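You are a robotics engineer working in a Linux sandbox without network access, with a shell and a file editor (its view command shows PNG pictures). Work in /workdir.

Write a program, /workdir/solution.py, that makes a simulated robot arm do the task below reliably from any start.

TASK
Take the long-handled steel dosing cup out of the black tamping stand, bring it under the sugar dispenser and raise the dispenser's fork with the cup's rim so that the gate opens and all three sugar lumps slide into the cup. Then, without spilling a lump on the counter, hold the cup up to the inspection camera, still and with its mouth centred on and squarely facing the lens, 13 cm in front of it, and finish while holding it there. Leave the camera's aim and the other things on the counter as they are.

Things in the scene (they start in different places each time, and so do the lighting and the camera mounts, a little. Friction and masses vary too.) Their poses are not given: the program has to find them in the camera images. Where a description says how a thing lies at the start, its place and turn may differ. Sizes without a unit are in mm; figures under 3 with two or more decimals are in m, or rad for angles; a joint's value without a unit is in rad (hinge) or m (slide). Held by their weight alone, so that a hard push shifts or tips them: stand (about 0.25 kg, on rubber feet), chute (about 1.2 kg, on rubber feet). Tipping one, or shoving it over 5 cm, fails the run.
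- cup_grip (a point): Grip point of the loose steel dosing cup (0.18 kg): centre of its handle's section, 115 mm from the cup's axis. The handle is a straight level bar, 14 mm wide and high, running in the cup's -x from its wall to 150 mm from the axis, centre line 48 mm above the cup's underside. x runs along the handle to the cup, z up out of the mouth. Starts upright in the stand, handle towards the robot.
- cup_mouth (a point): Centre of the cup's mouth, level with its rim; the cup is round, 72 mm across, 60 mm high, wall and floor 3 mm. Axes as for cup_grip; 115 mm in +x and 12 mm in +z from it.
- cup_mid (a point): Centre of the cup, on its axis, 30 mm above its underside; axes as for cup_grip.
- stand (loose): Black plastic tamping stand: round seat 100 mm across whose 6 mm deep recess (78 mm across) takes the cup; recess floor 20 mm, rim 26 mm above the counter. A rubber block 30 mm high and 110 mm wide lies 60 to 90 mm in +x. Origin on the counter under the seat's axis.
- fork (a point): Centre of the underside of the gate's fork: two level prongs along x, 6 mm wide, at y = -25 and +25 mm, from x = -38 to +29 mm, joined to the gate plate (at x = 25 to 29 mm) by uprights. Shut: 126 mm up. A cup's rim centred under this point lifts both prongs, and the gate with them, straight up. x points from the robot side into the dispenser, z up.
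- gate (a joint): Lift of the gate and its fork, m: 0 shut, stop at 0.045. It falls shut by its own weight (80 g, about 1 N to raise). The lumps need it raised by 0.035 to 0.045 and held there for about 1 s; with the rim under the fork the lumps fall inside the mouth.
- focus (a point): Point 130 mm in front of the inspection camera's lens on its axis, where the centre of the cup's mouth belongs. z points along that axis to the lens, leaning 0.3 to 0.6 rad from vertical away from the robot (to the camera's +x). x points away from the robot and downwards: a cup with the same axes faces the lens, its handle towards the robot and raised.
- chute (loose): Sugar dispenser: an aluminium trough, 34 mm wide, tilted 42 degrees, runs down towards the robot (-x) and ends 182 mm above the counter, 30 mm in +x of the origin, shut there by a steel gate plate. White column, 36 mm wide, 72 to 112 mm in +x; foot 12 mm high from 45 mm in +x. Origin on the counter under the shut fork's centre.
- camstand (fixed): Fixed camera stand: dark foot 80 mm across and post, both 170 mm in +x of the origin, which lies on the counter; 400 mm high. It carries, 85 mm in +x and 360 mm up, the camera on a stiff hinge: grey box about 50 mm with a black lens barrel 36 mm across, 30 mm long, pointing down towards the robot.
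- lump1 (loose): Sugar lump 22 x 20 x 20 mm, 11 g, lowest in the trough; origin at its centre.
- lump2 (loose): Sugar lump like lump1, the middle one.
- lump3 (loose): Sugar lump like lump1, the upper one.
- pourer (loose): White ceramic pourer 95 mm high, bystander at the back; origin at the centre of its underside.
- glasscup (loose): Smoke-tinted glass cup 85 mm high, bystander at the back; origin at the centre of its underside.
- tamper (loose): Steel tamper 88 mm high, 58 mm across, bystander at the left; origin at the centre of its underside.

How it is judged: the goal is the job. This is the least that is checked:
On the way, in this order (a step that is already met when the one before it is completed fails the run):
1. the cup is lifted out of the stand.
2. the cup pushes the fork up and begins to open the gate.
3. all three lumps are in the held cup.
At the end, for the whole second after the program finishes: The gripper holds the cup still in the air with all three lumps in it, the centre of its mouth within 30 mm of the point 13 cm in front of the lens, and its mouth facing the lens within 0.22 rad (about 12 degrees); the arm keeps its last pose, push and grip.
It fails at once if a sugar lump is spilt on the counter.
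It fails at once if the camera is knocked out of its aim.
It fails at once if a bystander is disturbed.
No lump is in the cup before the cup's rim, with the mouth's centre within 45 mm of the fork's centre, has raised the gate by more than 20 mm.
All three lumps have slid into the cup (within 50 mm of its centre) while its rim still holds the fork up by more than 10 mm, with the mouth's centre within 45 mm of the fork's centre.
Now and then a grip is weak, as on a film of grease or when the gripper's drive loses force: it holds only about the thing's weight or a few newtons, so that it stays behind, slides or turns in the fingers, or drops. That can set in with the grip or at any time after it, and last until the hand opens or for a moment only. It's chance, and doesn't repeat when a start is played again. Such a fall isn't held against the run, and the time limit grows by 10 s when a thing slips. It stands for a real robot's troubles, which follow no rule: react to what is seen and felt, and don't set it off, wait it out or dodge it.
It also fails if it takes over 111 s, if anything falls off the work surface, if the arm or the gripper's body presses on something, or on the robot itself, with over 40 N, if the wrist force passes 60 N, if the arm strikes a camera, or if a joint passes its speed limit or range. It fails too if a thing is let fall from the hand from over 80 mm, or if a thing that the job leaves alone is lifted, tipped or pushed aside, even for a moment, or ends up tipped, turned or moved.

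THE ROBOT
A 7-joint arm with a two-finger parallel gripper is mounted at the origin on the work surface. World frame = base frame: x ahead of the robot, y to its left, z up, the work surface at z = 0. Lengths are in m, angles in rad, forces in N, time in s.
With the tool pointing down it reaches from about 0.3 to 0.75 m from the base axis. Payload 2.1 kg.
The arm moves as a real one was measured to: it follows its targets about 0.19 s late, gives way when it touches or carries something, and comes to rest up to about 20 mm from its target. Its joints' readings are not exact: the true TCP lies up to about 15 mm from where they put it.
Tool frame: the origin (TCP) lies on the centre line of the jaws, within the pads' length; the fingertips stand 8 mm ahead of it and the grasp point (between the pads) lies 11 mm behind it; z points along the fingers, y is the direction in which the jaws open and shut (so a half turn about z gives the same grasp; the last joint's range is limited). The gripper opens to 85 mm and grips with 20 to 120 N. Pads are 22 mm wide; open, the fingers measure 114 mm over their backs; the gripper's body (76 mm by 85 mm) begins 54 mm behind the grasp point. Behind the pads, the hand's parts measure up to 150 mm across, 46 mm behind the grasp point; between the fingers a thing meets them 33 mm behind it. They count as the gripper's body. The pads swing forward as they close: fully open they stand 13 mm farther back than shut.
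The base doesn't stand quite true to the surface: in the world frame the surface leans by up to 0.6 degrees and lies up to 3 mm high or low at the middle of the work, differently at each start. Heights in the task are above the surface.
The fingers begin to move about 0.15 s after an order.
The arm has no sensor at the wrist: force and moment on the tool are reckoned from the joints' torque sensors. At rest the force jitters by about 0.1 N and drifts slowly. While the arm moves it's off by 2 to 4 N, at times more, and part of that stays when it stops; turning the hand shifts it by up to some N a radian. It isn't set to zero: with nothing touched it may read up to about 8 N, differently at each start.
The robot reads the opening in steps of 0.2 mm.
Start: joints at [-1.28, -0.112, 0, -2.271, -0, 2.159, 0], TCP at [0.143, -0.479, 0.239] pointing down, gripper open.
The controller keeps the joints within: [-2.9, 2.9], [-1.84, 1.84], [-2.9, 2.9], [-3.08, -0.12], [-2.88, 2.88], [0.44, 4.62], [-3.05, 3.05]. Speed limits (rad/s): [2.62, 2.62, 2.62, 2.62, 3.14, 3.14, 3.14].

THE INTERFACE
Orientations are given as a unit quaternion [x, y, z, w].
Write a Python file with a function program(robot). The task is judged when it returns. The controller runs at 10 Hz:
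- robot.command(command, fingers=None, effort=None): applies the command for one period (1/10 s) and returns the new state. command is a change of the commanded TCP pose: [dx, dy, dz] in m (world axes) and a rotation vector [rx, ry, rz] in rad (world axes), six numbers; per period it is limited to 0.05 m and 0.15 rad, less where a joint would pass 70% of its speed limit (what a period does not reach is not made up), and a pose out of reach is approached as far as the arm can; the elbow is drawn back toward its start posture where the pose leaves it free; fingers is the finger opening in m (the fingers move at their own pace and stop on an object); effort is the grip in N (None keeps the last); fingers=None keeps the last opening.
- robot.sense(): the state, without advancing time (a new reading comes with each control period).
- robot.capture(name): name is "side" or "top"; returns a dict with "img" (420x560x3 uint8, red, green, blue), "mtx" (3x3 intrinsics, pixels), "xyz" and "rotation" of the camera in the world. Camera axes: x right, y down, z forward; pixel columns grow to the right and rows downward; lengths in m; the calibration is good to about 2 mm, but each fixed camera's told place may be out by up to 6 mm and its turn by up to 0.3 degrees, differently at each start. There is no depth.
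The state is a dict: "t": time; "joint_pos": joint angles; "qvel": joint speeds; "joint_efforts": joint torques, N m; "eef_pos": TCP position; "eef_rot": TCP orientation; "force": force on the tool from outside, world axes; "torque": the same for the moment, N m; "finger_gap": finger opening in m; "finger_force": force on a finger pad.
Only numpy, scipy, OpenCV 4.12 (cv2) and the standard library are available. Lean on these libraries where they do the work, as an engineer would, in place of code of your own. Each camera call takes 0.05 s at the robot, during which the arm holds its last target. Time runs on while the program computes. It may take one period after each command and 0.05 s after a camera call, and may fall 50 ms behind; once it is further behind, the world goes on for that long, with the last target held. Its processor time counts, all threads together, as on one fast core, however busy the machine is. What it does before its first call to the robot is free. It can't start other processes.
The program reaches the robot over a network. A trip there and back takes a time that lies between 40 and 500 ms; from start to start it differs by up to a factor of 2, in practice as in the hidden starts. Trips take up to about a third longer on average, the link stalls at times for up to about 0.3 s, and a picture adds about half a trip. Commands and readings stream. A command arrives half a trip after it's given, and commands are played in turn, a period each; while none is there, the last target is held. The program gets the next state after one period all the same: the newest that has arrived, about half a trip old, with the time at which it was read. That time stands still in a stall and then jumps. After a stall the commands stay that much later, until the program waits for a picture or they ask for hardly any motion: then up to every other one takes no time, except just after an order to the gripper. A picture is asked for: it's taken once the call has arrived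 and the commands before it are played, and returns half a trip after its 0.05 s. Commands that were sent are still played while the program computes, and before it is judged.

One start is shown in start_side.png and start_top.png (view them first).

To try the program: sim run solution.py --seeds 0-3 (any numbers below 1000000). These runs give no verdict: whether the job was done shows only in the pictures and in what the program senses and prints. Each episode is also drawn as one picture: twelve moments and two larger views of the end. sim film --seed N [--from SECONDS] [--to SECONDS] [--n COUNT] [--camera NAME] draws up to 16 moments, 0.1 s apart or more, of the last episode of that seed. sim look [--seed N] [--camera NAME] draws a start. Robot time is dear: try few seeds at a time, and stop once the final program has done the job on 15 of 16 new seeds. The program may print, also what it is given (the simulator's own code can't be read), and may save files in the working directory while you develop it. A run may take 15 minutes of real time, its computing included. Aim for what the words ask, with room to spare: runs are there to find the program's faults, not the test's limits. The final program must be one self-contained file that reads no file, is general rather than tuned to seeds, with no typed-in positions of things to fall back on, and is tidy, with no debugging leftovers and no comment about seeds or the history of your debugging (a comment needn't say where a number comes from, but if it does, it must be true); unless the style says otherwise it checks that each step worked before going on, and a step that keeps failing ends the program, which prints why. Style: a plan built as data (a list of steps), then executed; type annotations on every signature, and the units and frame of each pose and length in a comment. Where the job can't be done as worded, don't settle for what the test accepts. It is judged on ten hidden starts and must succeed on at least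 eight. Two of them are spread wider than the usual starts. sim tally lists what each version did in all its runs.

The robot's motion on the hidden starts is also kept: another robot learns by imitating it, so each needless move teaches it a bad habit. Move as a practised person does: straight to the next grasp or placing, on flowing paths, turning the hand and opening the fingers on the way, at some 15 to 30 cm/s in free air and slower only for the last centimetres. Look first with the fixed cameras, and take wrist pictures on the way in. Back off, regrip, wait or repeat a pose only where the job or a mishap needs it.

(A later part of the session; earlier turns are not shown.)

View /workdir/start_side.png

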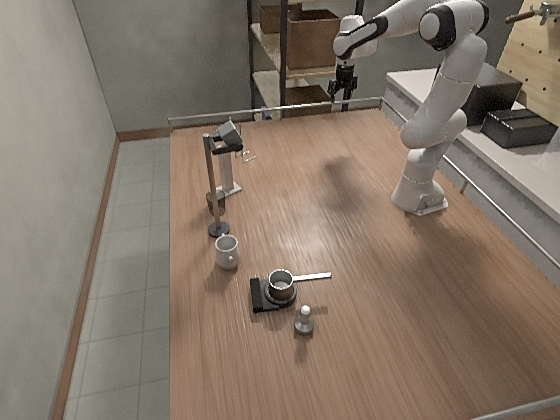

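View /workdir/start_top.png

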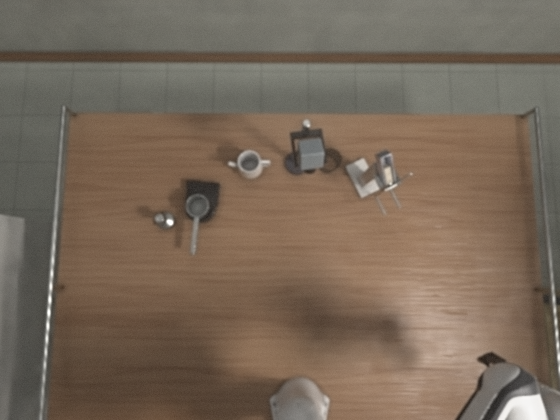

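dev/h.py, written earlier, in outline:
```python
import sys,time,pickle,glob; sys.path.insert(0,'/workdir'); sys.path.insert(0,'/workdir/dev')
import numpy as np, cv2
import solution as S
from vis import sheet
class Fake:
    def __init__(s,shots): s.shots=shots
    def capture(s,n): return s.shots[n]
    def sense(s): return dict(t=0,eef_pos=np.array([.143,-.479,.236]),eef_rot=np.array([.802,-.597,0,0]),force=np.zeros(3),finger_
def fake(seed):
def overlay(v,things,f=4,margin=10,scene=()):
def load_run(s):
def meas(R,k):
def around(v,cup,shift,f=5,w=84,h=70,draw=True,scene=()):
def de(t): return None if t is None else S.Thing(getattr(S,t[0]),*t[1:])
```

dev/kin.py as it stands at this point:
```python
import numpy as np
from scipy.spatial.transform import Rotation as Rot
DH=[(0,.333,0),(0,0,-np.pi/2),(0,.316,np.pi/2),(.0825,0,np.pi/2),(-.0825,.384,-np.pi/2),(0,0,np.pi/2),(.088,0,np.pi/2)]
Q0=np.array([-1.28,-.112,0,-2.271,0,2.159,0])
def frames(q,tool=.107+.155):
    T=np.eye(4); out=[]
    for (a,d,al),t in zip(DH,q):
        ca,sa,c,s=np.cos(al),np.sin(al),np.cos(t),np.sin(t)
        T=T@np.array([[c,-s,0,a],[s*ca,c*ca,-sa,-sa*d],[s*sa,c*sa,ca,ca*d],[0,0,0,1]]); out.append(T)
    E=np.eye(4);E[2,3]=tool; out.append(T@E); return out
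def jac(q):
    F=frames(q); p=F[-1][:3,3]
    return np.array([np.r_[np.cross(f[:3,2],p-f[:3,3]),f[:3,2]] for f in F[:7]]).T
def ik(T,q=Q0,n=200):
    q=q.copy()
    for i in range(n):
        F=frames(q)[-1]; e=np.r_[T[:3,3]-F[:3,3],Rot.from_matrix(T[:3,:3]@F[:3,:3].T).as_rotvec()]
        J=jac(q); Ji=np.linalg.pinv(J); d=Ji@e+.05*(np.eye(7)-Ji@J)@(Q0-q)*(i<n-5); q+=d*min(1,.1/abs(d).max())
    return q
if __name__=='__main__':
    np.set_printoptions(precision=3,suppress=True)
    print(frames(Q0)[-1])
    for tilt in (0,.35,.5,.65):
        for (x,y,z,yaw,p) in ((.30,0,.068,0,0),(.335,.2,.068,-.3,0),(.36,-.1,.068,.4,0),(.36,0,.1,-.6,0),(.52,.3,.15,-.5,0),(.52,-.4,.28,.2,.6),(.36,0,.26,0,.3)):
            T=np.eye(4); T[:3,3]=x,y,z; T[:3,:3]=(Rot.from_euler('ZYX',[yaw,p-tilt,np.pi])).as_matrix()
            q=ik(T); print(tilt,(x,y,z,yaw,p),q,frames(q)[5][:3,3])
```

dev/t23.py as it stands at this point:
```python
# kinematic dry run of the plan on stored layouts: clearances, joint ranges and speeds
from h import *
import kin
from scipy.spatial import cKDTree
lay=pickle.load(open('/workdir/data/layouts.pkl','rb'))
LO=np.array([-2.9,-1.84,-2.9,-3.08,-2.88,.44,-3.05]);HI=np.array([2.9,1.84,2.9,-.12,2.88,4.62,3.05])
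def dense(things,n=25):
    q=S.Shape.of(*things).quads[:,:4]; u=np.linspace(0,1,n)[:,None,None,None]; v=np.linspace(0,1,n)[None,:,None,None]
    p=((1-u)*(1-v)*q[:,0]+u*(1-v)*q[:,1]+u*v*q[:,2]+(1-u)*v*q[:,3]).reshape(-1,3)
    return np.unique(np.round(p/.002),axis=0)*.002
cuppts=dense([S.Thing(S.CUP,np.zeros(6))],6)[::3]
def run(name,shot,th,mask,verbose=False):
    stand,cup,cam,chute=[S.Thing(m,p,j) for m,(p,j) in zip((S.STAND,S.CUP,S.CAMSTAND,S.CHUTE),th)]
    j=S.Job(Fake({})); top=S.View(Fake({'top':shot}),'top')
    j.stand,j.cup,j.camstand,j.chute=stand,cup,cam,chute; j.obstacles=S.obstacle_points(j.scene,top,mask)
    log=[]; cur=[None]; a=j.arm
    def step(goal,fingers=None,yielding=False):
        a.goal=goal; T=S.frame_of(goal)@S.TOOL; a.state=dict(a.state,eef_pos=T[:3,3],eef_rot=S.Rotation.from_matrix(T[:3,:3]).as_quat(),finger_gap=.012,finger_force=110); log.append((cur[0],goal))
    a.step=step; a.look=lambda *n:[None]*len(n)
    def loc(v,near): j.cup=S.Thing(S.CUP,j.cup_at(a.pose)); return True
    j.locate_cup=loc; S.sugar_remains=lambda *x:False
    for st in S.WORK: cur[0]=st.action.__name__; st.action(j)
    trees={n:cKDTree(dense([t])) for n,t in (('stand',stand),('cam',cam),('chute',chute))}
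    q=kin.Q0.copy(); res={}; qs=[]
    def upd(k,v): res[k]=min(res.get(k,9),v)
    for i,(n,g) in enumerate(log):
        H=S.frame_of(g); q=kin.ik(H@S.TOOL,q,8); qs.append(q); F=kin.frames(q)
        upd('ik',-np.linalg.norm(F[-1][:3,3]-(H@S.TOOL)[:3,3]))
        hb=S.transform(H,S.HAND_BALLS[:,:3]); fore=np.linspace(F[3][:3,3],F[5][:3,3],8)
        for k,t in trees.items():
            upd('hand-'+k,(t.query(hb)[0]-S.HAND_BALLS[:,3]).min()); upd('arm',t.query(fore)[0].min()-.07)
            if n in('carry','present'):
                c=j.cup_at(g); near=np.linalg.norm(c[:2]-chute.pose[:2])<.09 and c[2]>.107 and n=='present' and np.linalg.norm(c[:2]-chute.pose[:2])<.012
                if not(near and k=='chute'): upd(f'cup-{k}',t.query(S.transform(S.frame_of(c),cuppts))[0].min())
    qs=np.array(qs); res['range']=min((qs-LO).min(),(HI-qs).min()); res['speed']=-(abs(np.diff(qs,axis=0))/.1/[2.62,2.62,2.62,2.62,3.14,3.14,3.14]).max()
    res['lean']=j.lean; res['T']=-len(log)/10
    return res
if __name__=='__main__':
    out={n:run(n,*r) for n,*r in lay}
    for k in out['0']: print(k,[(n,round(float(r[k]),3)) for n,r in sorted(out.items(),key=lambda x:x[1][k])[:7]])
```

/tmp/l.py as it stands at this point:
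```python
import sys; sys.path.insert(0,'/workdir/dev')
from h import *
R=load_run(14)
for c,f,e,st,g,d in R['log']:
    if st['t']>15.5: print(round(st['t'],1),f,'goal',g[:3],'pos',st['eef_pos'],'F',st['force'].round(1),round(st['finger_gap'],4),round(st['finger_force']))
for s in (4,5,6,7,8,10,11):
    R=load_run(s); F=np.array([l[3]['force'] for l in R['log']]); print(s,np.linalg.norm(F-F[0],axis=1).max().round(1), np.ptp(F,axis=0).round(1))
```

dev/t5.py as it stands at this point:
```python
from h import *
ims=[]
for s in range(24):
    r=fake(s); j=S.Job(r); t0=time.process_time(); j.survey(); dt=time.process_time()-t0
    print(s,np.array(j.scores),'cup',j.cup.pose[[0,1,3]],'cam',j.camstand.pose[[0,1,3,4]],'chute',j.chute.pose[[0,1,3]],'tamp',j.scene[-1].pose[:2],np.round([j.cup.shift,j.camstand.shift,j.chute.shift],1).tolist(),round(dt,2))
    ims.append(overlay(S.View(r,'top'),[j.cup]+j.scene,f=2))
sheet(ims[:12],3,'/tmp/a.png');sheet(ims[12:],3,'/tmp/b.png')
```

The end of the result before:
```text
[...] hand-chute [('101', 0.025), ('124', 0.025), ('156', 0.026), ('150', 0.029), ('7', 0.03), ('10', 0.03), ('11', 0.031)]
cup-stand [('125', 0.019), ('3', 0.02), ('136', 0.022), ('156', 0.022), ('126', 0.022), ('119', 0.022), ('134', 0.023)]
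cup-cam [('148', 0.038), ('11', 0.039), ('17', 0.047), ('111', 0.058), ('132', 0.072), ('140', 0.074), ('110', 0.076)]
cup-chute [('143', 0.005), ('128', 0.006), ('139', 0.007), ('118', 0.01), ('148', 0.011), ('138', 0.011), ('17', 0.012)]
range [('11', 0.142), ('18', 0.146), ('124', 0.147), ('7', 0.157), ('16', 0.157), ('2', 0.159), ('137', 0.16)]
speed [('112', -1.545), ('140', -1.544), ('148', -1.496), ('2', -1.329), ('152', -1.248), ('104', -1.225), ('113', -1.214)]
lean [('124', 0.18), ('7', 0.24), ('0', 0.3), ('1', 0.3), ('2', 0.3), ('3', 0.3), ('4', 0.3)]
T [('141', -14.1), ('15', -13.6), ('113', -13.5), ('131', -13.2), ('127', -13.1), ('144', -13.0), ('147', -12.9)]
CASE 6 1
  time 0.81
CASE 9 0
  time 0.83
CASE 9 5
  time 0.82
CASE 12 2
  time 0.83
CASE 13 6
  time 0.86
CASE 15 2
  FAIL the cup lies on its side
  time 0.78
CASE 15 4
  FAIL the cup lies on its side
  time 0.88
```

```bash
cd /workdir/dev && python3 - <<'E'
s=open('t23.py').read()
s=s.replace("    qs=np.array(qs);","""    if verbose:
        for (n,g),q,q0 in zip(log[1:],qs[1:],qs):
            c=j.cup_at(g); d=trees['chute'].query(S.transform(S.frame_of(c),cuppts))[0].min()
            if verbose=='q' and abs(q-q0).max()>.15: print(n,g,q,(q-q0)*10)
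            if verbose=='c' and d<.02 and n in ('carry','present'): print(n,S.transform(np.linalg.inv(S.frame_of(chute.pose)),c[:3]),c[3:],round(d,3))
    qs=np.array(qs);""")
open('t23.py','w').write(s)
E
cat > /tmp/l.py <<'E'
import sys; sys.path.insert(0,'/workdir/dev')
from t23 import *
L={n:r for n,*r in lay}
for n in ('112','2'): print(n); run(n,*L[n],'q')
for n in ('143','128','139'): print(n,[p[[0,1,3]] for p,_ in L[n][1]]); run(n,*L[n],'c')
E
OMP_NUM_THREADS=1 python3 /tmp/l.py
```

```text
112
carry [ 0.427 -0.052  0.102 -0.03  -0.3   -0.   ] [-0.836 -0.048  0.822 -2.826  0.54   3.085 -0.514] [ 0.51  -0.065  0.098 -0.186 -0.878  0.215  1.585]
carry [ 0.429 -0.025  0.101 -0.042 -0.3   -0.   ] [-0.822 -0.052  0.855 -2.84   0.396  3.102 -0.313] [ 0.137 -0.038  0.331 -0.14  -1.441  0.167  2.013]
carry [ 0.431  0.002  0.101 -0.055 -0.3   -0.   ] [-0.868 -0.053  0.932 -2.845  0.197  3.11  -0.072] [-0.459 -0.015  0.767 -0.049 -1.988  0.083  2.41 ]
carry [ 0.434  0.028  0.1   -0.067 -0.3   -0.   ] [-0.986 -0.051  1.068 -2.834 -0.039  3.106  0.194] [-1.177  0.025  1.365  0.102 -2.359 -0.035  2.662]
carry [ 0.438  0.055  0.1   -0.079 -0.3   -0.   ] [-1.204 -0.038  1.299 -2.805 -0.3    3.088  0.478] [-2.179  0.124  2.306  0.295 -2.615 -0.189  2.831]
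carry [ 0.442  0.082  0.1   -0.092 -0.3   -0.   ] [-1.535 -0.059  1.704 -2.777 -0.292  3.071  0.557] [-3.316 -0.204  4.048  0.283  0.084 -0.165  0.796]
carry [ 0.446  0.108  0.099 -0.104 -0.3   -0.   ] [-1.584 -0.111  1.861 -2.748 -0.094  3.058  0.489] [-0.487 -0.526  1.571  0.284  1.984 -0.135 -0.679]
present [ 0.448  0.109  0.115 -0.074 -0.243  0.   ] [-1.224 -0.166  1.561 -2.701  0.293  2.913  0.151] [ 1.691  0.429 -2.435 -0.271 -0.631 -0.289 -0.419]
present [ 0.446  0.084  0.123 -0.053 -0.216  0.   ] [-1.022 -0.164  1.295 -2.708  0.31   2.855  0.049] [ 2.011  0.022 -2.661 -0.062  0.169 -0.583 -1.023]
present [ 0.445  0.059  0.133 -0.032 -0.184  0.   ] [-0.9   -0.181  1.106 -2.697  0.335  2.776 -0.057] [ 1.222 -0.18  -1.887  0.106  0.249 -0.787 -1.064]
2
grasp [ 0.399  0.253  0.134 -0.181 -0.243 -0.   ] [-0.757 -0.142  1.386 -2.625 -0.102  2.764  0.912] [-1.65   0.624  1.873  0.395 -1.539  0.189  1.235]
grasp [ 0.399  0.278  0.128 -0.143 -0.257 -0.   ] [-1.069 -0.135  1.734 -2.588 -0.154  2.782  0.961] [-3.127  0.076  3.481  0.372 -0.527  0.181  0.487]
grasp [ 0.398  0.299  0.121 -0.107 -0.27  -0.   ] [-1.161 -0.221  1.889 -2.559  0.017  2.808  0.845] [-0.916 -0.861  1.55   0.283  1.717  0.258 -1.154]
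carry [ 0.448  0.07   0.1   -0.429 -0.3    0.   ] [-1.413 -0.264  1.735 -2.732  0.328  2.985  0.467] [-1.576  0.105  0.854  0.295 -0.379  0.017  0.03 ]
carry [ 0.464  0.051  0.099 -0.461 -0.3    0.   ] [-1.584 -0.268  1.848 -2.69   0.324  2.978  0.45 ] [-1.713 -0.037  1.133  0.424 -0.042 -0.071 -0.17 ]
present [ 0.463 -0.119  0.132 -0.326 -0.22  -0.   ] [-1.68  -0.162  1.499 -2.63   0.4    2.813 -0.205] [ 1.153  0.447 -1.994  0.008 -1.03  -0.462 -0.296]
present [ 0.456 -0.142  0.144 -0.288 -0.194 -0.   ] [-1.538 -0.146  1.282 -2.611  0.344  2.743 -0.263] [ 1.42   0.162 -2.17   0.19  -0.564 -0.699 -0.579]
present [ 0.45  -0.165  0.157 -0.251 -0.163 -0.   ] [-1.431 -0.145  1.108 -2.577  0.305  2.658 -0.326] [ 1.063  0.009 -1.742  0.333 -0.391 -0.854 -0.628]
143 [array([0.521, 0.19 , 0.219]), array([0.518, 0.19 , 0.359]), array([ 0.572, -0.064,  0.131]), array([ 0.558, -0.229, -0.152])]
carry [-0.016  0.07   0.107] [-0.064  0.     0.   ] 0.02
carry [-0.01   0.045  0.106] [-0.096  0.     0.   ] 0.02
carry [-0.006  0.025  0.106] [-0.121  0.     0.   ] 0.02
carry [-0.003  0.011  0.106] [-0.138  0.     0.   ] 0.02
carry [-0.001  0.004  0.106] [-0.147  0.     0.   ] 0.02
carry [-0.     0.001  0.106] [-0.151  0.     0.   ] 0.02
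present [0.    0.    0.174] [-0.152  0.     0.   ] 0.0
present [0.    0.    0.171] [-0.152  0.     0.   ] 0.001
present [0.    0.    0.165] [-0.152  0.     0.   ] 0.001
present [0.    0.    0.156] [-0.152  0.     0.   ] 0.0
present [0.    0.    0.145] [-0.152  0.     0.   ] 0.001
present [-0.     0.     0.133] [-0.152  0.     0.   ] 0.001
present [-0.001  0.003  0.123] [-0.148  0.001  0.   ] 0.003
present [-0.004  0.01   0.115] [-0.137  0.005  0.   ] 0.011
present [-0.008  0.024  0.112] [-0.116  0.015  0.   ] 0.014
present [-0.013  0.045  0.115] [-0.084  0.035  0.   ] 0.01
present [-0.015  0.069  0.123] [-0.045  0.064  0.   ] 0.005
128 [array([ 0.52 , -0.263,  0.206]), array([ 0.524, -0.264,  0.215]), array([ 0.528,  0.057, -0.146]), array([ 0.548,  0.236, -0.027])]
carry [-0.001 -0.052  0.106] [-0.002  0.    -0.   ] 0.02
carry [-0.001 -0.033  0.106] [-0.011  0.    -0.   ] 0.02
carry [-0.    -0.018  0.106] [-0.019  0.    -0.   ] 0.02
carry [-0.    -0.009  0.106] [-0.023  0.    -0.   ] 0.02
carry [-0.    -0.003  0.106] [-0.026  0.    -0.   ] 0.02
carry [-0.    -0.001  0.106] [-0.027  0.    -0.   ] 0.02
present [ 0.    -0.     0.174] [-0.027  0.    -0.   ] 0.001
present [ 0.    -0.     0.171] [-0.027  0.    -0.   ] 0.001
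present [ 0.    -0.     0.165] [-0.027  0.    -0.   ] 0.001
present [ 0.    -0.     0.156] [-0.027  0.    -0.   ] 0.001
present [ 0.    -0.     0.145] [-0.027  0.    -0.   ] 0.001
present [-0.    -0.     0.133] [-0.028  0.    -0.   ] 0.001
present [-0.001 -0.003  0.122] [-0.029  0.001 -0.   ] 0.004
present [-0.003 -0.01   0.115] [-0.033  0.005 -0.   ] 0.011
present [-0.006 -0.023  0.111] [-0.04   0.015 -0.   ] 0.014
present [-0.009 -0.043  0.113] [-0.052  0.035  0.   ] 0.012
present [-0.01  -0.066  0.12 ] [-0.066  0.065  0.   ] 0.006
139 [array([ 0.604, -0.365,  0.219]), array([ 0.605, -0.362,  0.152]), array([ 0.632,  0.234, -0.087]), array([ 0.647,  0.069, -0.282])]
carry [-0.004 -0.057  0.107] [-0.226  0.    -0.   ] 0.019
carry [-0.003 -0.037  0.106] [-0.246  0.     0.   ] 0.02
carry [-0.002 -0.022  0.106] [-0.261  0.    -0.   ] 0.02
carry [-0.001 -0.011  0.106] [-0.272  0.    -0.   ] 0.02
carry [-0.001 -0.004  0.106] [-0.278  0.    -0.   ] 0.02
carry [-0.    -0.001  0.106] [-0.281  0.    -0.   ] 0.02
present [0.    0.    0.174] [-0.282  0.    -0.   ] 0.0
present [0.    0.    0.171] [-0.282  0.    -0.   ] 0.001
present [0.    0.    0.165] [-0.282  0.    -0.   ] 0.001
present [0.    0.    0.156] [-0.282  0.    -0.   ] 0.0
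present [0.    0.    0.145] [-0.282  0.    -0.   ] 0.001
present [-0.     0.     0.133] [-0.282  0.     0.   ] 0.001
present [-0.     0.003  0.123] [-0.279  0.001 -0.   ] 0.003
present [-0.     0.011  0.115] [-0.27   0.006  0.   ] 0.011
present [0.    0.026 0.113] [-0.254  0.016  0.   ] 0.013
present [0.    0.047 0.116] [-0.231  0.035  0.   ] 0.009
present [0.    0.071 0.124] [-0.205  0.062  0.   ] 0.007
```

```bash
cd /workdir/dev && cat > /tmp/l.py <<'E'
import sys; sys.path.insert(0,'/workdir/dev')
from h import *
import matplotlib; matplotlib.use('Agg'); import matplotlib.pyplot as P
seeds=(4,5,7,8,10,11)
fig,ax=P.subplots(3,6,figsize=(22,11))
for i,s in enumerate(seeds):
    R=load_run(s); L=R['log']; t=np.array([l[3]['t'] for l in L]); q=np.array([l[3]['joint_pos'] for l in L]); qv=np.array([l[3]['qvel'] for l in L])
    ax[0,i].plot(t,q); ax[0,i].set_title(s); ax[1,i].plot(t,qv)
    a=S.Arm.__new__(S.Arm); ps=[]
    for l in L: a.state=l[3]; ps.append(a.pose)
    ps=np.array(ps); g=np.array([l[4] for l in L]); n=len(L)-45
    ax[2,i].plot(g[n:,1],g[n:,2],'.-',ps[n:,1],ps[n:,2],'.-'); ax[2,i].grid()
P.tight_layout(); P.savefig('/tmp/b.png',dpi=75)
E
OMP_NUM_THREADS=1 python3 /tmp/l.py
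```

View /tmp/b.png

```text
Traceback (most recent call last):
  File "/tmp/l.py", line 3, in <module>
    import matplotlib; matplotlib.use('Agg'); import matplotlib.pyplot as P
    ^^^^^^^^^^^^^^^^^
ModuleNotFoundError: No module named 'matplotlib'
```

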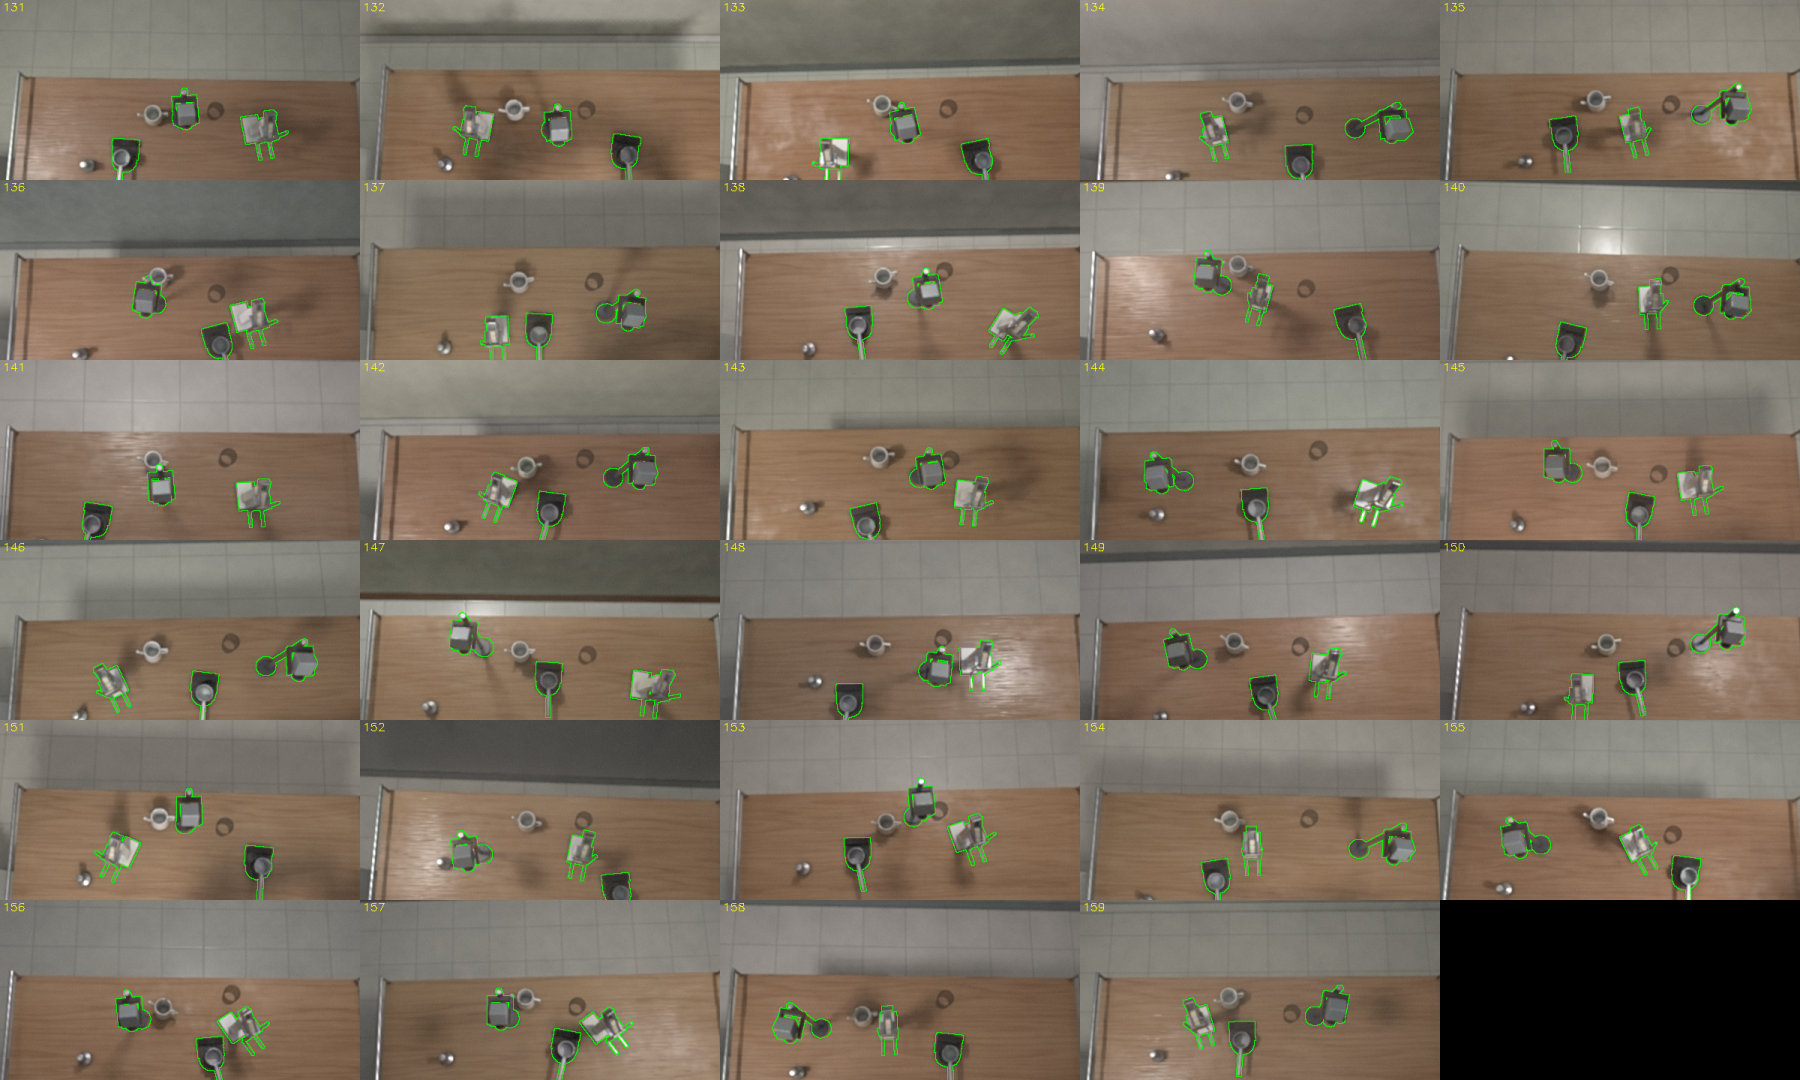

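```bash
cd /workdir/dev && cat > /tmp/l.py <<'E'
import sys; sys.path.insert(0,'/workdir/dev')
from h import *
import kin
def ik1(T,q,k):
    q=q.copy(); J=kin.jac(q); q+=k*(np.eye(7)-np.linalg.pinv(J)@J)@(kin.Q0-q)
    return kin.ik(T,q,4)
for s in (4,7,8,11,15):
    R=load_run(s); L=R['log']; q=np.array([l[3]['joint_pos'] for l in L]); qv=np.array([l[3]['qvel'] for l in L])
    print(s,'max qvel',abs(qv).max(0),'q2 range',q[:,1].min().round(2),q[:,1].max().round(2),'q4 min',q[:,3].min().round(2))
    for k in (0,.01,.02,.04,.08,.15):
        qq=kin.Q0.copy(); out=[]
        for l in L[:130]:
            qq=ik1(S.frame_of(l[4]-l[5])@S.TOOL,qq,k); out.append(qq)
        out=np.array(out); print('   ',k,'rms q3',np.sqrt(((out[:-5,2]-q[5:len(out),2])**2).mean()).round(3),'vmax',(abs(np.diff(out,axis=0))*10).max(0))
    a=S.Arm.__new__(S.Arm); ps=[]
    for l in L: a.state=l[3]; ps.append(a.pose)
    ps=np.array(ps); g=np.array([l[4] for l in L])
    i=len(g)-60+np.argmin(g[-60:,2]) if s!=15 else None
    if i:
        for j in range(i-1,i+5):
            m=i+np.argmin(np.linalg.norm(ps[i:i+16,:2]-g[j,:2],axis=1)+.3*abs(ps[i:i+16,2]-g[j,2])); print('      goal z',g[j,2].round(3),'err',(ps[m]-g[j]).round(3))
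E
OMP_NUM_THREADS=1 python3 /tmp/l.py
```

```text
4 max qvel [0.622 0.807 0.488 0.899 1.585 1.055 1.903] q2 range -0.56 0.35 q4 min -2.85
    0 rms q3 1.039 vmax [1.203 1.593 1.245 0.762 3.561 1.029 2.586]
    0.01 rms q3 1.048 vmax [1.56  1.518 1.632 0.79  3.384 1.042 2.459]
    0.02 rms q3 0.76 vmax [1.155 1.461 1.077 0.783 3.248 1.    2.362]
    0.04 rms q3 0.57 vmax [1.131 1.379 0.99  0.778 3.053 0.987 2.223]
    0.08 rms q3 0.497 vmax [1.125 1.278 0.883 0.778 2.813 0.987 2.052]
    0.15 rms q3 0.476 vmax [1.198 1.192 0.95  0.78  2.603 0.993 1.986]
      goal z 0.111 err [-0.011 -0.001  0.004 -0.005 -0.005  0.007]
      goal z 0.107 err [-0.009 -0.004  0.006 -0.001 -0.006 -0.005]
      goal z 0.108 err [-0.006 -0.008  0.007  0.011 -0.008 -0.023]
      goal z 0.113 err [-0.004 -0.01   0.008  0.014 -0.007 -0.026]
      goal z 0.12 err [-0.003 -0.011  0.01   0.015 -0.006 -0.025]
      goal z 0.13 err [-0.004 -0.011  0.012  0.015 -0.007 -0.022]
7 max qvel [0.415 0.57  0.971 0.933 0.482 0.939 0.975] q2 range -0.46 0.23 q4 min -3.0
    0 rms q3 0.34 vmax [1.168 0.567 1.196 0.94  0.693 0.981 1.141]
    0.01 rms q3 0.346 vmax [2.396 0.724 2.521 0.946 1.031 1.057 1.145]
    0.02 rms q3 0.21 vmax [0.903 1.549 1.101 0.966 1.691 1.049 1.437]
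    0.04 rms q3 0.184 vmax [0.713 0.821 1.122 0.955 0.768 1.006 1.089]
    0.08 rms q3 0.178 vmax [0.771 0.655 1.115 0.952 0.806 1.005 1.039]
    0.15 rms q3 0.183 vmax [0.86  0.615 1.092 0.952 0.784 1.007 1.006]
      goal z 0.114 err [-0.006 -0.004  0.01   0.006 -0.014 -0.008]
      goal z 0.111 err [-0.009 -0.004  0.006  0.009 -0.004 -0.005]
      goal z 0.111 err [-0.008 -0.004  0.004  0.011 -0.011 -0.003]
      goal z 0.115 err [-0.005 -0.002  0.003  0.014 -0.02   0.002]
      goal z 0.121 err [-0.005  0.001  0.002  0.016 -0.021  0.008]
      goal z 0.128 err [-0.005  0.002  0.002  0.018 -0.021  0.011]
8 max qvel [0.6   0.747 0.491 0.749 1.536 1.183 1.78 ] q2 range -0.55 0.3 q4 min -2.85
    0 rms q3 0.948 vmax [1.151 1.43  1.131 0.646 3.474 0.466 2.523]
    0.01 rms q3 0.841 vmax [1.299 1.369 1.077 0.64  3.311 0.446 2.406]
    0.02 rms q3 0.712 vmax [1.235 1.321 1.032 0.635 3.185 0.426 2.316]
    0.04 rms q3 0.576 vmax [1.036 1.254 0.962 0.626 3.005 0.401 2.187]
    0.08 rms q3 0.517 vmax [1.082 1.171 0.874 0.612 2.786 0.382 2.029]
    0.15 rms q3 0.502 vmax [1.179 1.107 0.918 0.596 2.609 0.376 1.938]
      goal z 0.111 err [ 0.002 -0.005  0.001 -0.01   0.017  0.024]
      goal z 0.109 err [ 0.003  0.004 -0.009 -0.004  0.024  0.025]
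      goal z 0.112 err [ 0.007  0.003 -0.012 -0.003  0.03   0.026]
      goal z 0.118 err [ 0.011  0.003 -0.012  0.001  0.035  0.022]
      goal z 0.126 err [ 0.015  0.005 -0.009  0.005  0.025  0.008]
      goal z 0.136 err [ 0.015  0.009 -0.006  0.008  0.018  0.005]
11 max qvel [1.122 0.843 1.093 0.619 0.665 1.395 0.72 ] q2 range -0.58 0.27 q4 min -2.93
    0 rms q3 0.522 vmax [2.791 1.804 2.765 0.972 4.    1.765 3.249]
    0.01 rms q3 0.459 vmax [2.295 1.168 2.237 0.878 4.007 1.519 3.2  ]
    0.02 rms q3 0.415 vmax [2.281 1.04  2.215 0.837 3.377 1.495 2.761]
    0.04 rms q3 0.364 vmax [2.246 0.942 2.167 0.814 2.636 1.477 2.217]
    0.08 rms q3 0.321 vmax [2.171 0.902 2.077 0.8   2.285 1.469 1.96 ]
    0.15 rms q3 0.296 vmax [2.074 0.893 1.978 0.797 2.199 1.467 1.897]
      goal z 0.115 err [-0.001  0.005 -0.015 -0.003  0.029  0.009]
      goal z 0.114 err [ 0.001  0.006 -0.018  0.002  0.037  0.007]
      goal z 0.116 err [ 0.005  0.006 -0.017  0.008  0.039  0.008]
      goal z 0.122 err [ 0.009  0.006 -0.014  0.015  0.034  0.008]
      goal z 0.132 err [ 0.011  0.007 -0.011  0.02   0.044  0.005]
      goal z 0.146 err [ 0.01   0.007 -0.006  0.019  0.054  0.002]
15 max qvel [0.917 1.014 1.063 0.649 1.716 1.236 2.253] q2 range -0.62 0.43 q4 min -2.85
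    0 rms q3 1.596 vmax [2.004 0.564 2.232 0.744 0.986 0.545 1.904]
    0.01 rms q3 1.569 vmax [1.794 0.603 2.188 0.744 0.848 0.548 1.587]
    0.02 rms q3 1.549 vmax [1.855 0.641 2.243 0.737 0.884 0.557 1.446]
    0.04 rms q3 1.521 vmax [1.965 0.711 2.333 0.726 0.943 0.567 1.335]
    0.08 rms q3 1.496 vmax [2.133 0.839 2.446 0.722 1.116 0.586 1.303]
    0.15 rms q3 1.481 vmax [2.311 1.033 2.599 0.729 1.506 0.616 1.303]
```

```bash
cd /workdir/dev && cat > /tmp/l.py <<'E'
import sys; sys.path.insert(0,'/workdir/dev')
from h import *
for s,t0,t1 in ((15,2,8.4),(4,3,7.5)):
    R=load_run(s); L=R['log']; a=S.Arm.__new__(S.Arm)
    for i,l in enumerate(L):
        st=l[3]; a.state=st
        if t0<st['t']<t1 and i%2==0: print(round(st['t'],1),st['joint_pos'].round(2),st['qvel'].round(1),'goal',l[4].round(3),'err',(a.pose-L[max(i-5,0)][4]).round(3))
    print()
E
OMP_NUM_THREADS=1 python3 /tmp/l.py
```

```text
2.0 [-1.28 -0.1  -0.   -2.27 -0.    2.16  0.  ] [-0. -0. -0. -0.  0.  0. -0.] goal [ 0.15  -0.473  0.246 -1.268  0.004 -0.   ] err [ 0.  0. -0. -0.  0.  0.]
2.2 [-1.28 -0.1   0.   -2.27 -0.    2.16  0.  ] [ 0. -0.  0. -0.  0. -0. -0.] goal [ 0.171 -0.447  0.243 -1.227 -0.004 -0.   ] err [ 0.  0. -0.  0.  0. -0.]
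2.5 [-1.27 -0.1   0.01 -2.28 -0.    2.16  0.  ] [ 0.1 -0.   0.1 -0.1  0.   0.   0. ] goal [ 0.201 -0.405  0.237 -1.166 -0.015 -0.   ] err [ 0.007  0.003 -0.002  0.016  0.005 -0.001]
2.6 [-1.24 -0.13  0.04 -2.32  0.    2.17  0.01] [ 0.2 -0.2  0.2 -0.4  0.1  0.1  0.1] goal [ 0.226 -0.358  0.232 -1.108 -0.028 -0.   ] err [ 0.019  0.012 -0.007  0.048  0.018 -0.003]
2.9 [-1.18 -0.2   0.09 -2.41  0.02  2.2   0.03] [ 0.3 -0.4  0.2 -0.5  0.1  0.1  0.2] goal [ 0.249 -0.31   0.226 -1.052 -0.041 -0.   ] err [ 0.026  0.019 -0.008  0.058  0.023 -0.002]
3.0 [-1.12 -0.29  0.14 -2.51  0.05  2.22  0.06] [ 0.3 -0.5  0.2 -0.5  0.2  0.1  0.2] goal [ 0.27  -0.26   0.22  -0.998 -0.054 -0.   ] err [ 0.026  0.024 -0.006  0.058  0.025 -0.002]
3.2 [-1.04 -0.38  0.18 -2.61  0.08  2.24  0.1 ] [ 0.4 -0.4  0.2 -0.5  0.2  0.1  0.2] goal [ 0.289 -0.21   0.214 -0.944 -0.067 -0.   ] err [ 0.024  0.027 -0.005  0.056  0.025 -0.003]
3.5 [-0.95 -0.46  0.23 -2.7   0.12  2.26  0.14] [ 0.5 -0.4  0.2 -0.4  0.2  0.1  0.3] goal [ 0.307 -0.16   0.208 -0.892 -0.081 -0.   ] err [ 0.022  0.03  -0.005  0.055  0.026 -0.004]
3.6 [-0.85 -0.53  0.28 -2.77  0.16  2.27  0.21] [ 0.5 -0.3  0.3 -0.3  0.2  0.1  0.3] goal [ 0.324 -0.109  0.201 -0.839 -0.095 -0.   ] err [ 0.021  0.033 -0.004  0.054  0.025 -0.006]
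3.9 [-0.74 -0.59  0.34 -2.81  0.21  2.29  0.28] [ 0.5 -0.2  0.3 -0.2  0.2  0.1  0.4] goal [ 0.34  -0.058  0.195 -0.787 -0.109 -0.   ] err [ 0.019  0.035 -0.004  0.053  0.021 -0.008]
4.0 [-0.64 -0.61  0.41 -2.84  0.25  2.31  0.35] [ 0.5 -0.1  0.4 -0.1  0.2  0.1  0.4] goal [ 0.355 -0.006  0.188 -0.735 -0.124 -0.   ] err [ 0.017  0.036 -0.004  0.053  0.016 -0.01 ]
4.2 [-0.54 -0.62  0.49 -2.85  0.29  2.34  0.44] [ 0.4  0.   0.4 -0.   0.2  0.2  0.4] goal [ 0.37   0.045  0.181 -0.683 -0.14  -0.   ] err [ 0.014  0.036 -0.002  0.052  0.007 -0.013]
4.5 [-0.46 -0.61  0.58 -2.85  0.32  2.38  0.53] [0.4 0.1 0.4 0.  0.1 0.2 0.5] goal [ 0.383  0.097  0.173 -0.63  -0.156 -0.   ] err [ 0.008  0.033 -0.001  0.051 -0.013 -0.018]
4.7 [-0.4  -0.57  0.67 -2.83  0.32  2.43  0.63] [0.2 0.3 0.4 0.2 0.  0.2 0.5] goal [ 0.395  0.149  0.165 -0.576 -0.174 -0.   ] err [ 0.003  0.03  -0.001  0.049 -0.027 -0.02 ]
4.8 [-0.36 -0.49  0.75 -2.78  0.28  2.48  0.74] [ 0.1  0.5  0.4  0.3 -0.4  0.2  0.6] goal [ 0.406  0.201  0.157 -0.522 -0.192 -0.   ] err [ 0.002  0.029 -0.     0.045 -0.033 -0.017]
5.0 [-0.36 -0.39  0.84 -2.71  0.18  2.53  0.88] [-0.   0.6  0.5  0.4 -0.7  0.2  0.8] goal [ 0.415  0.254  0.148 -0.466 -0.212 -0.   ] err [ 0.001  0.027 -0.     0.047 -0.04  -0.023]
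5.2 [-0.37 -0.27  0.94 -2.63 -0.01  2.55  1.07] [-0.2  0.7  0.6  0.4 -1.2  0.1  1.1] goal [ 0.422  0.306  0.137 -0.408 -0.235 -0.   ] err [-0.003  0.027 -0.001  0.055 -0.051 -0.034]
5.5 [-0.39 -0.11  1.03 -2.53 -0.31  2.56  1.33] [ 0.1  0.9  0.2  0.5 -1.7 -0.   1.4] goal [ 0.424  0.356  0.126 -0.349 -0.261 -0.   ] err [-0.004  0.026  0.     0.065 -0.076 -0.037]
5.7 [-0.3   0.09  1.   -2.41 -0.6   2.52  1.55] [ 0.8  1.  -0.5  0.6 -1.1 -0.3  0.8] goal [ 0.423  0.392  0.113 -0.3   -0.285 -0.   ] err [-0.002  0.029  0.005  0.06  -0.071  0.002]
5.8 [-0.12  0.25  0.89 -2.29 -0.75  2.47  1.66] [ 0.9  0.7 -0.6  0.5 -0.5 -0.2  0.3] goal [ 0.42   0.409  0.1   -0.276 -0.297 -0.   ] err [-0.002  0.026  0.002  0.049 -0.038  0.017]
6.0 [ 0.04  0.36  0.78 -2.21 -0.82  2.46  1.71] [ 0.7  0.4 -0.5  0.3 -0.2 -0.   0.2] goal [ 0.419  0.412  0.086 -0.271 -0.3   -0.   ] err [-0.007  0.017 -0.005  0.037 -0.008  0.016]
6.2 [ 0.15  0.4   0.69 -2.17 -0.85  2.46  1.73] [ 0.5  0.1 -0.4  0.1 -0.1  0.   0.1] goal [ 0.419  0.412  0.077 -0.271 -0.3   -0.   ] err [-0.007  0.006 -0.009  0.022  0.009  0.004]
6.5 [ 0.23  0.42  0.62 -2.16 -0.86  2.46  1.74] [ 0.3  0.1 -0.4  0.  -0.   0.1  0. ] goal [ 0.419  0.412  0.073 -0.271 -0.3   -0.   ] err [-0.005 -0.003 -0.008  0.014  0.009 -0.017]
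6.7 [ 0.29  0.43  0.55 -2.15 -0.86  2.48  1.74] [ 0.3  0.  -0.3  0.  -0.   0.1  0. ] goal [ 0.419  0.412  0.073 -0.271 -0.3   -0.   ] err [-0.003 -0.005 -0.005  0.016  0.003 -0.022]
6.8 [ 0.34  0.43  0.49 -2.15 -0.85  2.49  1.74] [ 0.2 -0.  -0.3  0.   0.1  0.1 -0. ] goal [ 0.419  0.412  0.073 -0.271 -0.3   -0.   ] err [-0.    -0.005 -0.002  0.02  -0.007 -0.022]
7.0 [ 0.39  0.43  0.44 -2.15 -0.84  2.51  1.74] [ 0.2 -0.  -0.2  0.   0.1  0.1 -0. ] goal [ 0.419  0.412  0.073 -0.271 -0.3   -0.   ] err [ 0.001 -0.002 -0.003  0.012 -0.009 -0.015]
7.2 [ 0.44  0.43  0.4  -2.14 -0.82  2.53  1.74] [ 0.2 -0.  -0.2  0.   0.1  0.   0. ] goal [ 0.419  0.412  0.073 -0.271 -0.3   -0.   ] err [ 0.002  0.001 -0.004  0.002 -0.009 -0.009]
7.5 [ 0.48  0.42  0.36 -2.14 -0.8   2.54  1.74] [ 0.2 -0.  -0.2  0.   0.1  0.  -0. ] goal [ 0.419  0.412  0.074 -0.271 -0.3   -0.   ] err [ 0.002  0.002 -0.004 -0.01  -0.011 -0.006]
7.7 [ 0.51  0.42  0.32 -2.14 -0.78  2.54  1.74] [ 0.2 -0.  -0.2 -0.   0.2  0.  -0.1] goal [ 0.419  0.412  0.083 -0.271 -0.303 -0.   ] err [ 0.003  0.002 -0.004 -0.016 -0.012 -0.005]
7.8 [ 0.54  0.4   0.3  -2.14 -0.72  2.54  1.69] [ 0.1 -0.1 -0.1 -0.   0.2  0.  -0.2] goal [ 0.419  0.412  0.098 -0.271 -0.307 -0.   ] err [ 0.001  0.003  0.001 -0.011  0.001 -0.007]
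8.1 [ 0.56  0.38  0.28 -2.15 -0.69  2.54  1.66] [ 0.1 -0.2 -0.1 -0.   0.2 -0.  -0.2] goal [ 0.419  0.412  0.106 -0.271 -0.309 -0.   ] err [ 0.001  0.004  0.007 -0.01   0.003 -0.002]

3.2 [-1.28 -0.1  -0.   -2.27 -0.    2.16 -0.  ] [ 0.  0. -0.  0.  0.  0.  0.] goal [ 0.167 -0.444  0.243 -1.211 -0.004  0.   ] err [-0.  0.  0. -0. -0. -0.]
3.4 [-1.28 -0.1   0.   -2.27  0.    2.16 -0.  ] [ 0.  0.  0. -0.  0.  0. -0.] goal [ 0.195 -0.4    0.237 -1.13  -0.017  0.   ] err [ 0.001 -0.001 -0.     0.001  0.002 -0.   ]
3.6 [-1.26 -0.12  0.02 -2.3  -0.    2.16  0.  ] [ 0.2 -0.2  0.2 -0.3  0.   0.1 -0. ] goal [ 0.221 -0.354  0.23  -1.047 -0.031  0.   ] err [ 0.006 -0.001 -0.005  0.011  0.018 -0.003]
3.8 [-1.21 -0.18  0.06 -2.39  0.01  2.19  0.  ] [ 0.3 -0.4  0.2 -0.5  0.1  0.2  0. ] goal [ 0.246 -0.306  0.223 -0.965 -0.047  0.   ] err [ 0.012 -0.    -0.006  0.022  0.027 -0.004]
4.0 [-1.14 -0.27  0.11 -2.5   0.03  2.22  0.  ] [ 0.3 -0.5  0.2 -0.5  0.1  0.1 -0. ] goal [ 0.27  -0.258  0.216 -0.884 -0.063  0.   ] err [ 0.015  0.003 -0.005  0.029  0.028 -0.002]
4.2 [-1.07 -0.37  0.15 -2.6   0.07  2.25  0.  ] [ 0.4 -0.4  0.2 -0.5  0.2  0.1  0. ] goal [ 0.293 -0.21   0.209 -0.803 -0.079  0.   ] err [ 0.015  0.006 -0.003  0.036  0.028 -0.   ]
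4.4 [-0.98 -0.45  0.19 -2.69  0.11  2.28  0.01] [ 0.5 -0.3  0.2 -0.4  0.2  0.1  0.1] goal [ 0.316 -0.162  0.201 -0.724 -0.096  0.   ] err [ 0.014  0.009 -0.003  0.04   0.027  0.   ]
4.6 [-0.88 -0.51  0.24 -2.76  0.15  2.31  0.05] [ 0.5 -0.3  0.3 -0.3  0.2  0.2  0.2] goal [ 0.339 -0.114  0.193 -0.644 -0.114  0.   ] err [ 0.013  0.011 -0.003  0.04   0.026 -0.001]
4.8 [-0.77 -0.54  0.3  -2.81  0.19  2.34  0.09] [ 0.5 -0.1  0.3 -0.2  0.2  0.2  0.2] goal [ 0.362 -0.065  0.184 -0.565 -0.133  0.   ] err [ 0.012  0.013 -0.002  0.04   0.022 -0.002]
5.0 [-0.66 -0.56  0.36 -2.84  0.23  2.38  0.14] [ 0.5  0.   0.3 -0.1  0.2  0.2  0.3] goal [ 0.384 -0.017  0.176 -0.486 -0.152  0.   ] err [ 0.01   0.014 -0.002  0.039  0.016 -0.004]
5.2 [-0.57 -0.55  0.43 -2.85  0.26  2.43  0.19] [ 0.4  0.1  0.4 -0.   0.1  0.3  0.3] goal [ 0.406  0.031  0.167 -0.407 -0.172  0.   ] err [ 0.007  0.013  0.001  0.038  0.004 -0.01 ]
5.4 [-0.49 -0.52  0.51 -2.85  0.27  2.5   0.25] [ 0.3  0.2  0.4  0.  -0.   0.4  0.3] goal [ 0.428  0.08   0.157 -0.329 -0.194  0.   ] err [ 0.002  0.011  0.002  0.038 -0.012 -0.018]
5.6 [-0.44 -0.46  0.59 -2.82  0.26  2.57  0.32] [ 0.2  0.4  0.4  0.2 -0.2  0.3  0.4] goal [ 0.45   0.128  0.147 -0.251 -0.216  0.   ] err [-0.002  0.01   0.002  0.033 -0.018 -0.016]
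5.8 [-0.41 -0.36  0.66 -2.77  0.19  2.64  0.42] [ 0.   0.5  0.4  0.3 -0.6  0.3  0.6] goal [ 0.472  0.176  0.135 -0.173 -0.241  0.   ] err [-0.003  0.007  0.003  0.033 -0.023 -0.023]
6.0 [-0.41 -0.24  0.74 -2.7   0.02  2.7   0.56] [-0.   0.6  0.4  0.4 -1.1  0.2  0.9] goal [ 0.492  0.219  0.124 -0.102 -0.266  0.   ] err [-0.004  0.007  0.003  0.038 -0.026 -0.033]
6.2 [-0.42 -0.1   0.8  -2.61 -0.25  2.72  0.78] [ 0.   0.8  0.2  0.5 -1.6  0.   1.2] goal [ 0.507  0.251  0.113 -0.049 -0.287  0.   ] err [-0.007  0.007  0.004  0.044 -0.03  -0.047]
6.4 [-0.37  0.06  0.79 -2.5  -0.54  2.73  0.98] [ 0.5  0.8 -0.3  0.6 -1.1 -0.   0.7] goal [ 0.514  0.266  0.1   -0.025 -0.298  0.   ] err [-0.005  0.004  0.007  0.036 -0.034 -0.034]
6.6 [-0.25  0.19  0.7  -2.4  -0.69  2.73  1.08] [ 0.6  0.6 -0.5  0.4 -0.5  0.   0.3] goal [ 0.515  0.269  0.087 -0.02  -0.3   -0.   ] err [-0.004  0.002  0.005  0.022 -0.02  -0.008]
6.8 [-0.14  0.28  0.6  -2.33 -0.76  2.73  1.12] [ 0.5  0.3 -0.4  0.2 -0.2 -0.   0.2] goal [ 0.515  0.269  0.077 -0.02  -0.3   -0.   ] err [-0.006 -0.002 -0.001  0.012  0.001 -0.004]
7.0 [-0.06  0.32  0.52 -2.3  -0.8   2.73  1.15] [ 0.4  0.1 -0.4  0.1 -0.1  0.1  0.1] goal [ 0.515  0.269  0.074 -0.02  -0.3   -0.   ] err [-0.007 -0.004 -0.003  0.01   0.011 -0.011]
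7.2 [ 0.    0.34  0.45 -2.29 -0.81  2.76  1.16] [ 0.3  0.1 -0.3  0.  -0.   0.1  0. ] goal [ 0.515  0.269  0.074 -0.02  -0.3   -0.   ] err [-0.006 -0.005 -0.002  0.01   0.013 -0.012]
7.4 [ 0.05  0.35  0.4  -2.29 -0.81  2.77  1.16] [ 0.2  0.  -0.2  0.  -0.   0.1  0. ] goal [ 0.515  0.269  0.074 -0.02  -0.3   -0.   ] err [-0.005 -0.005 -0.001  0.013  0.01  -0.014]
```

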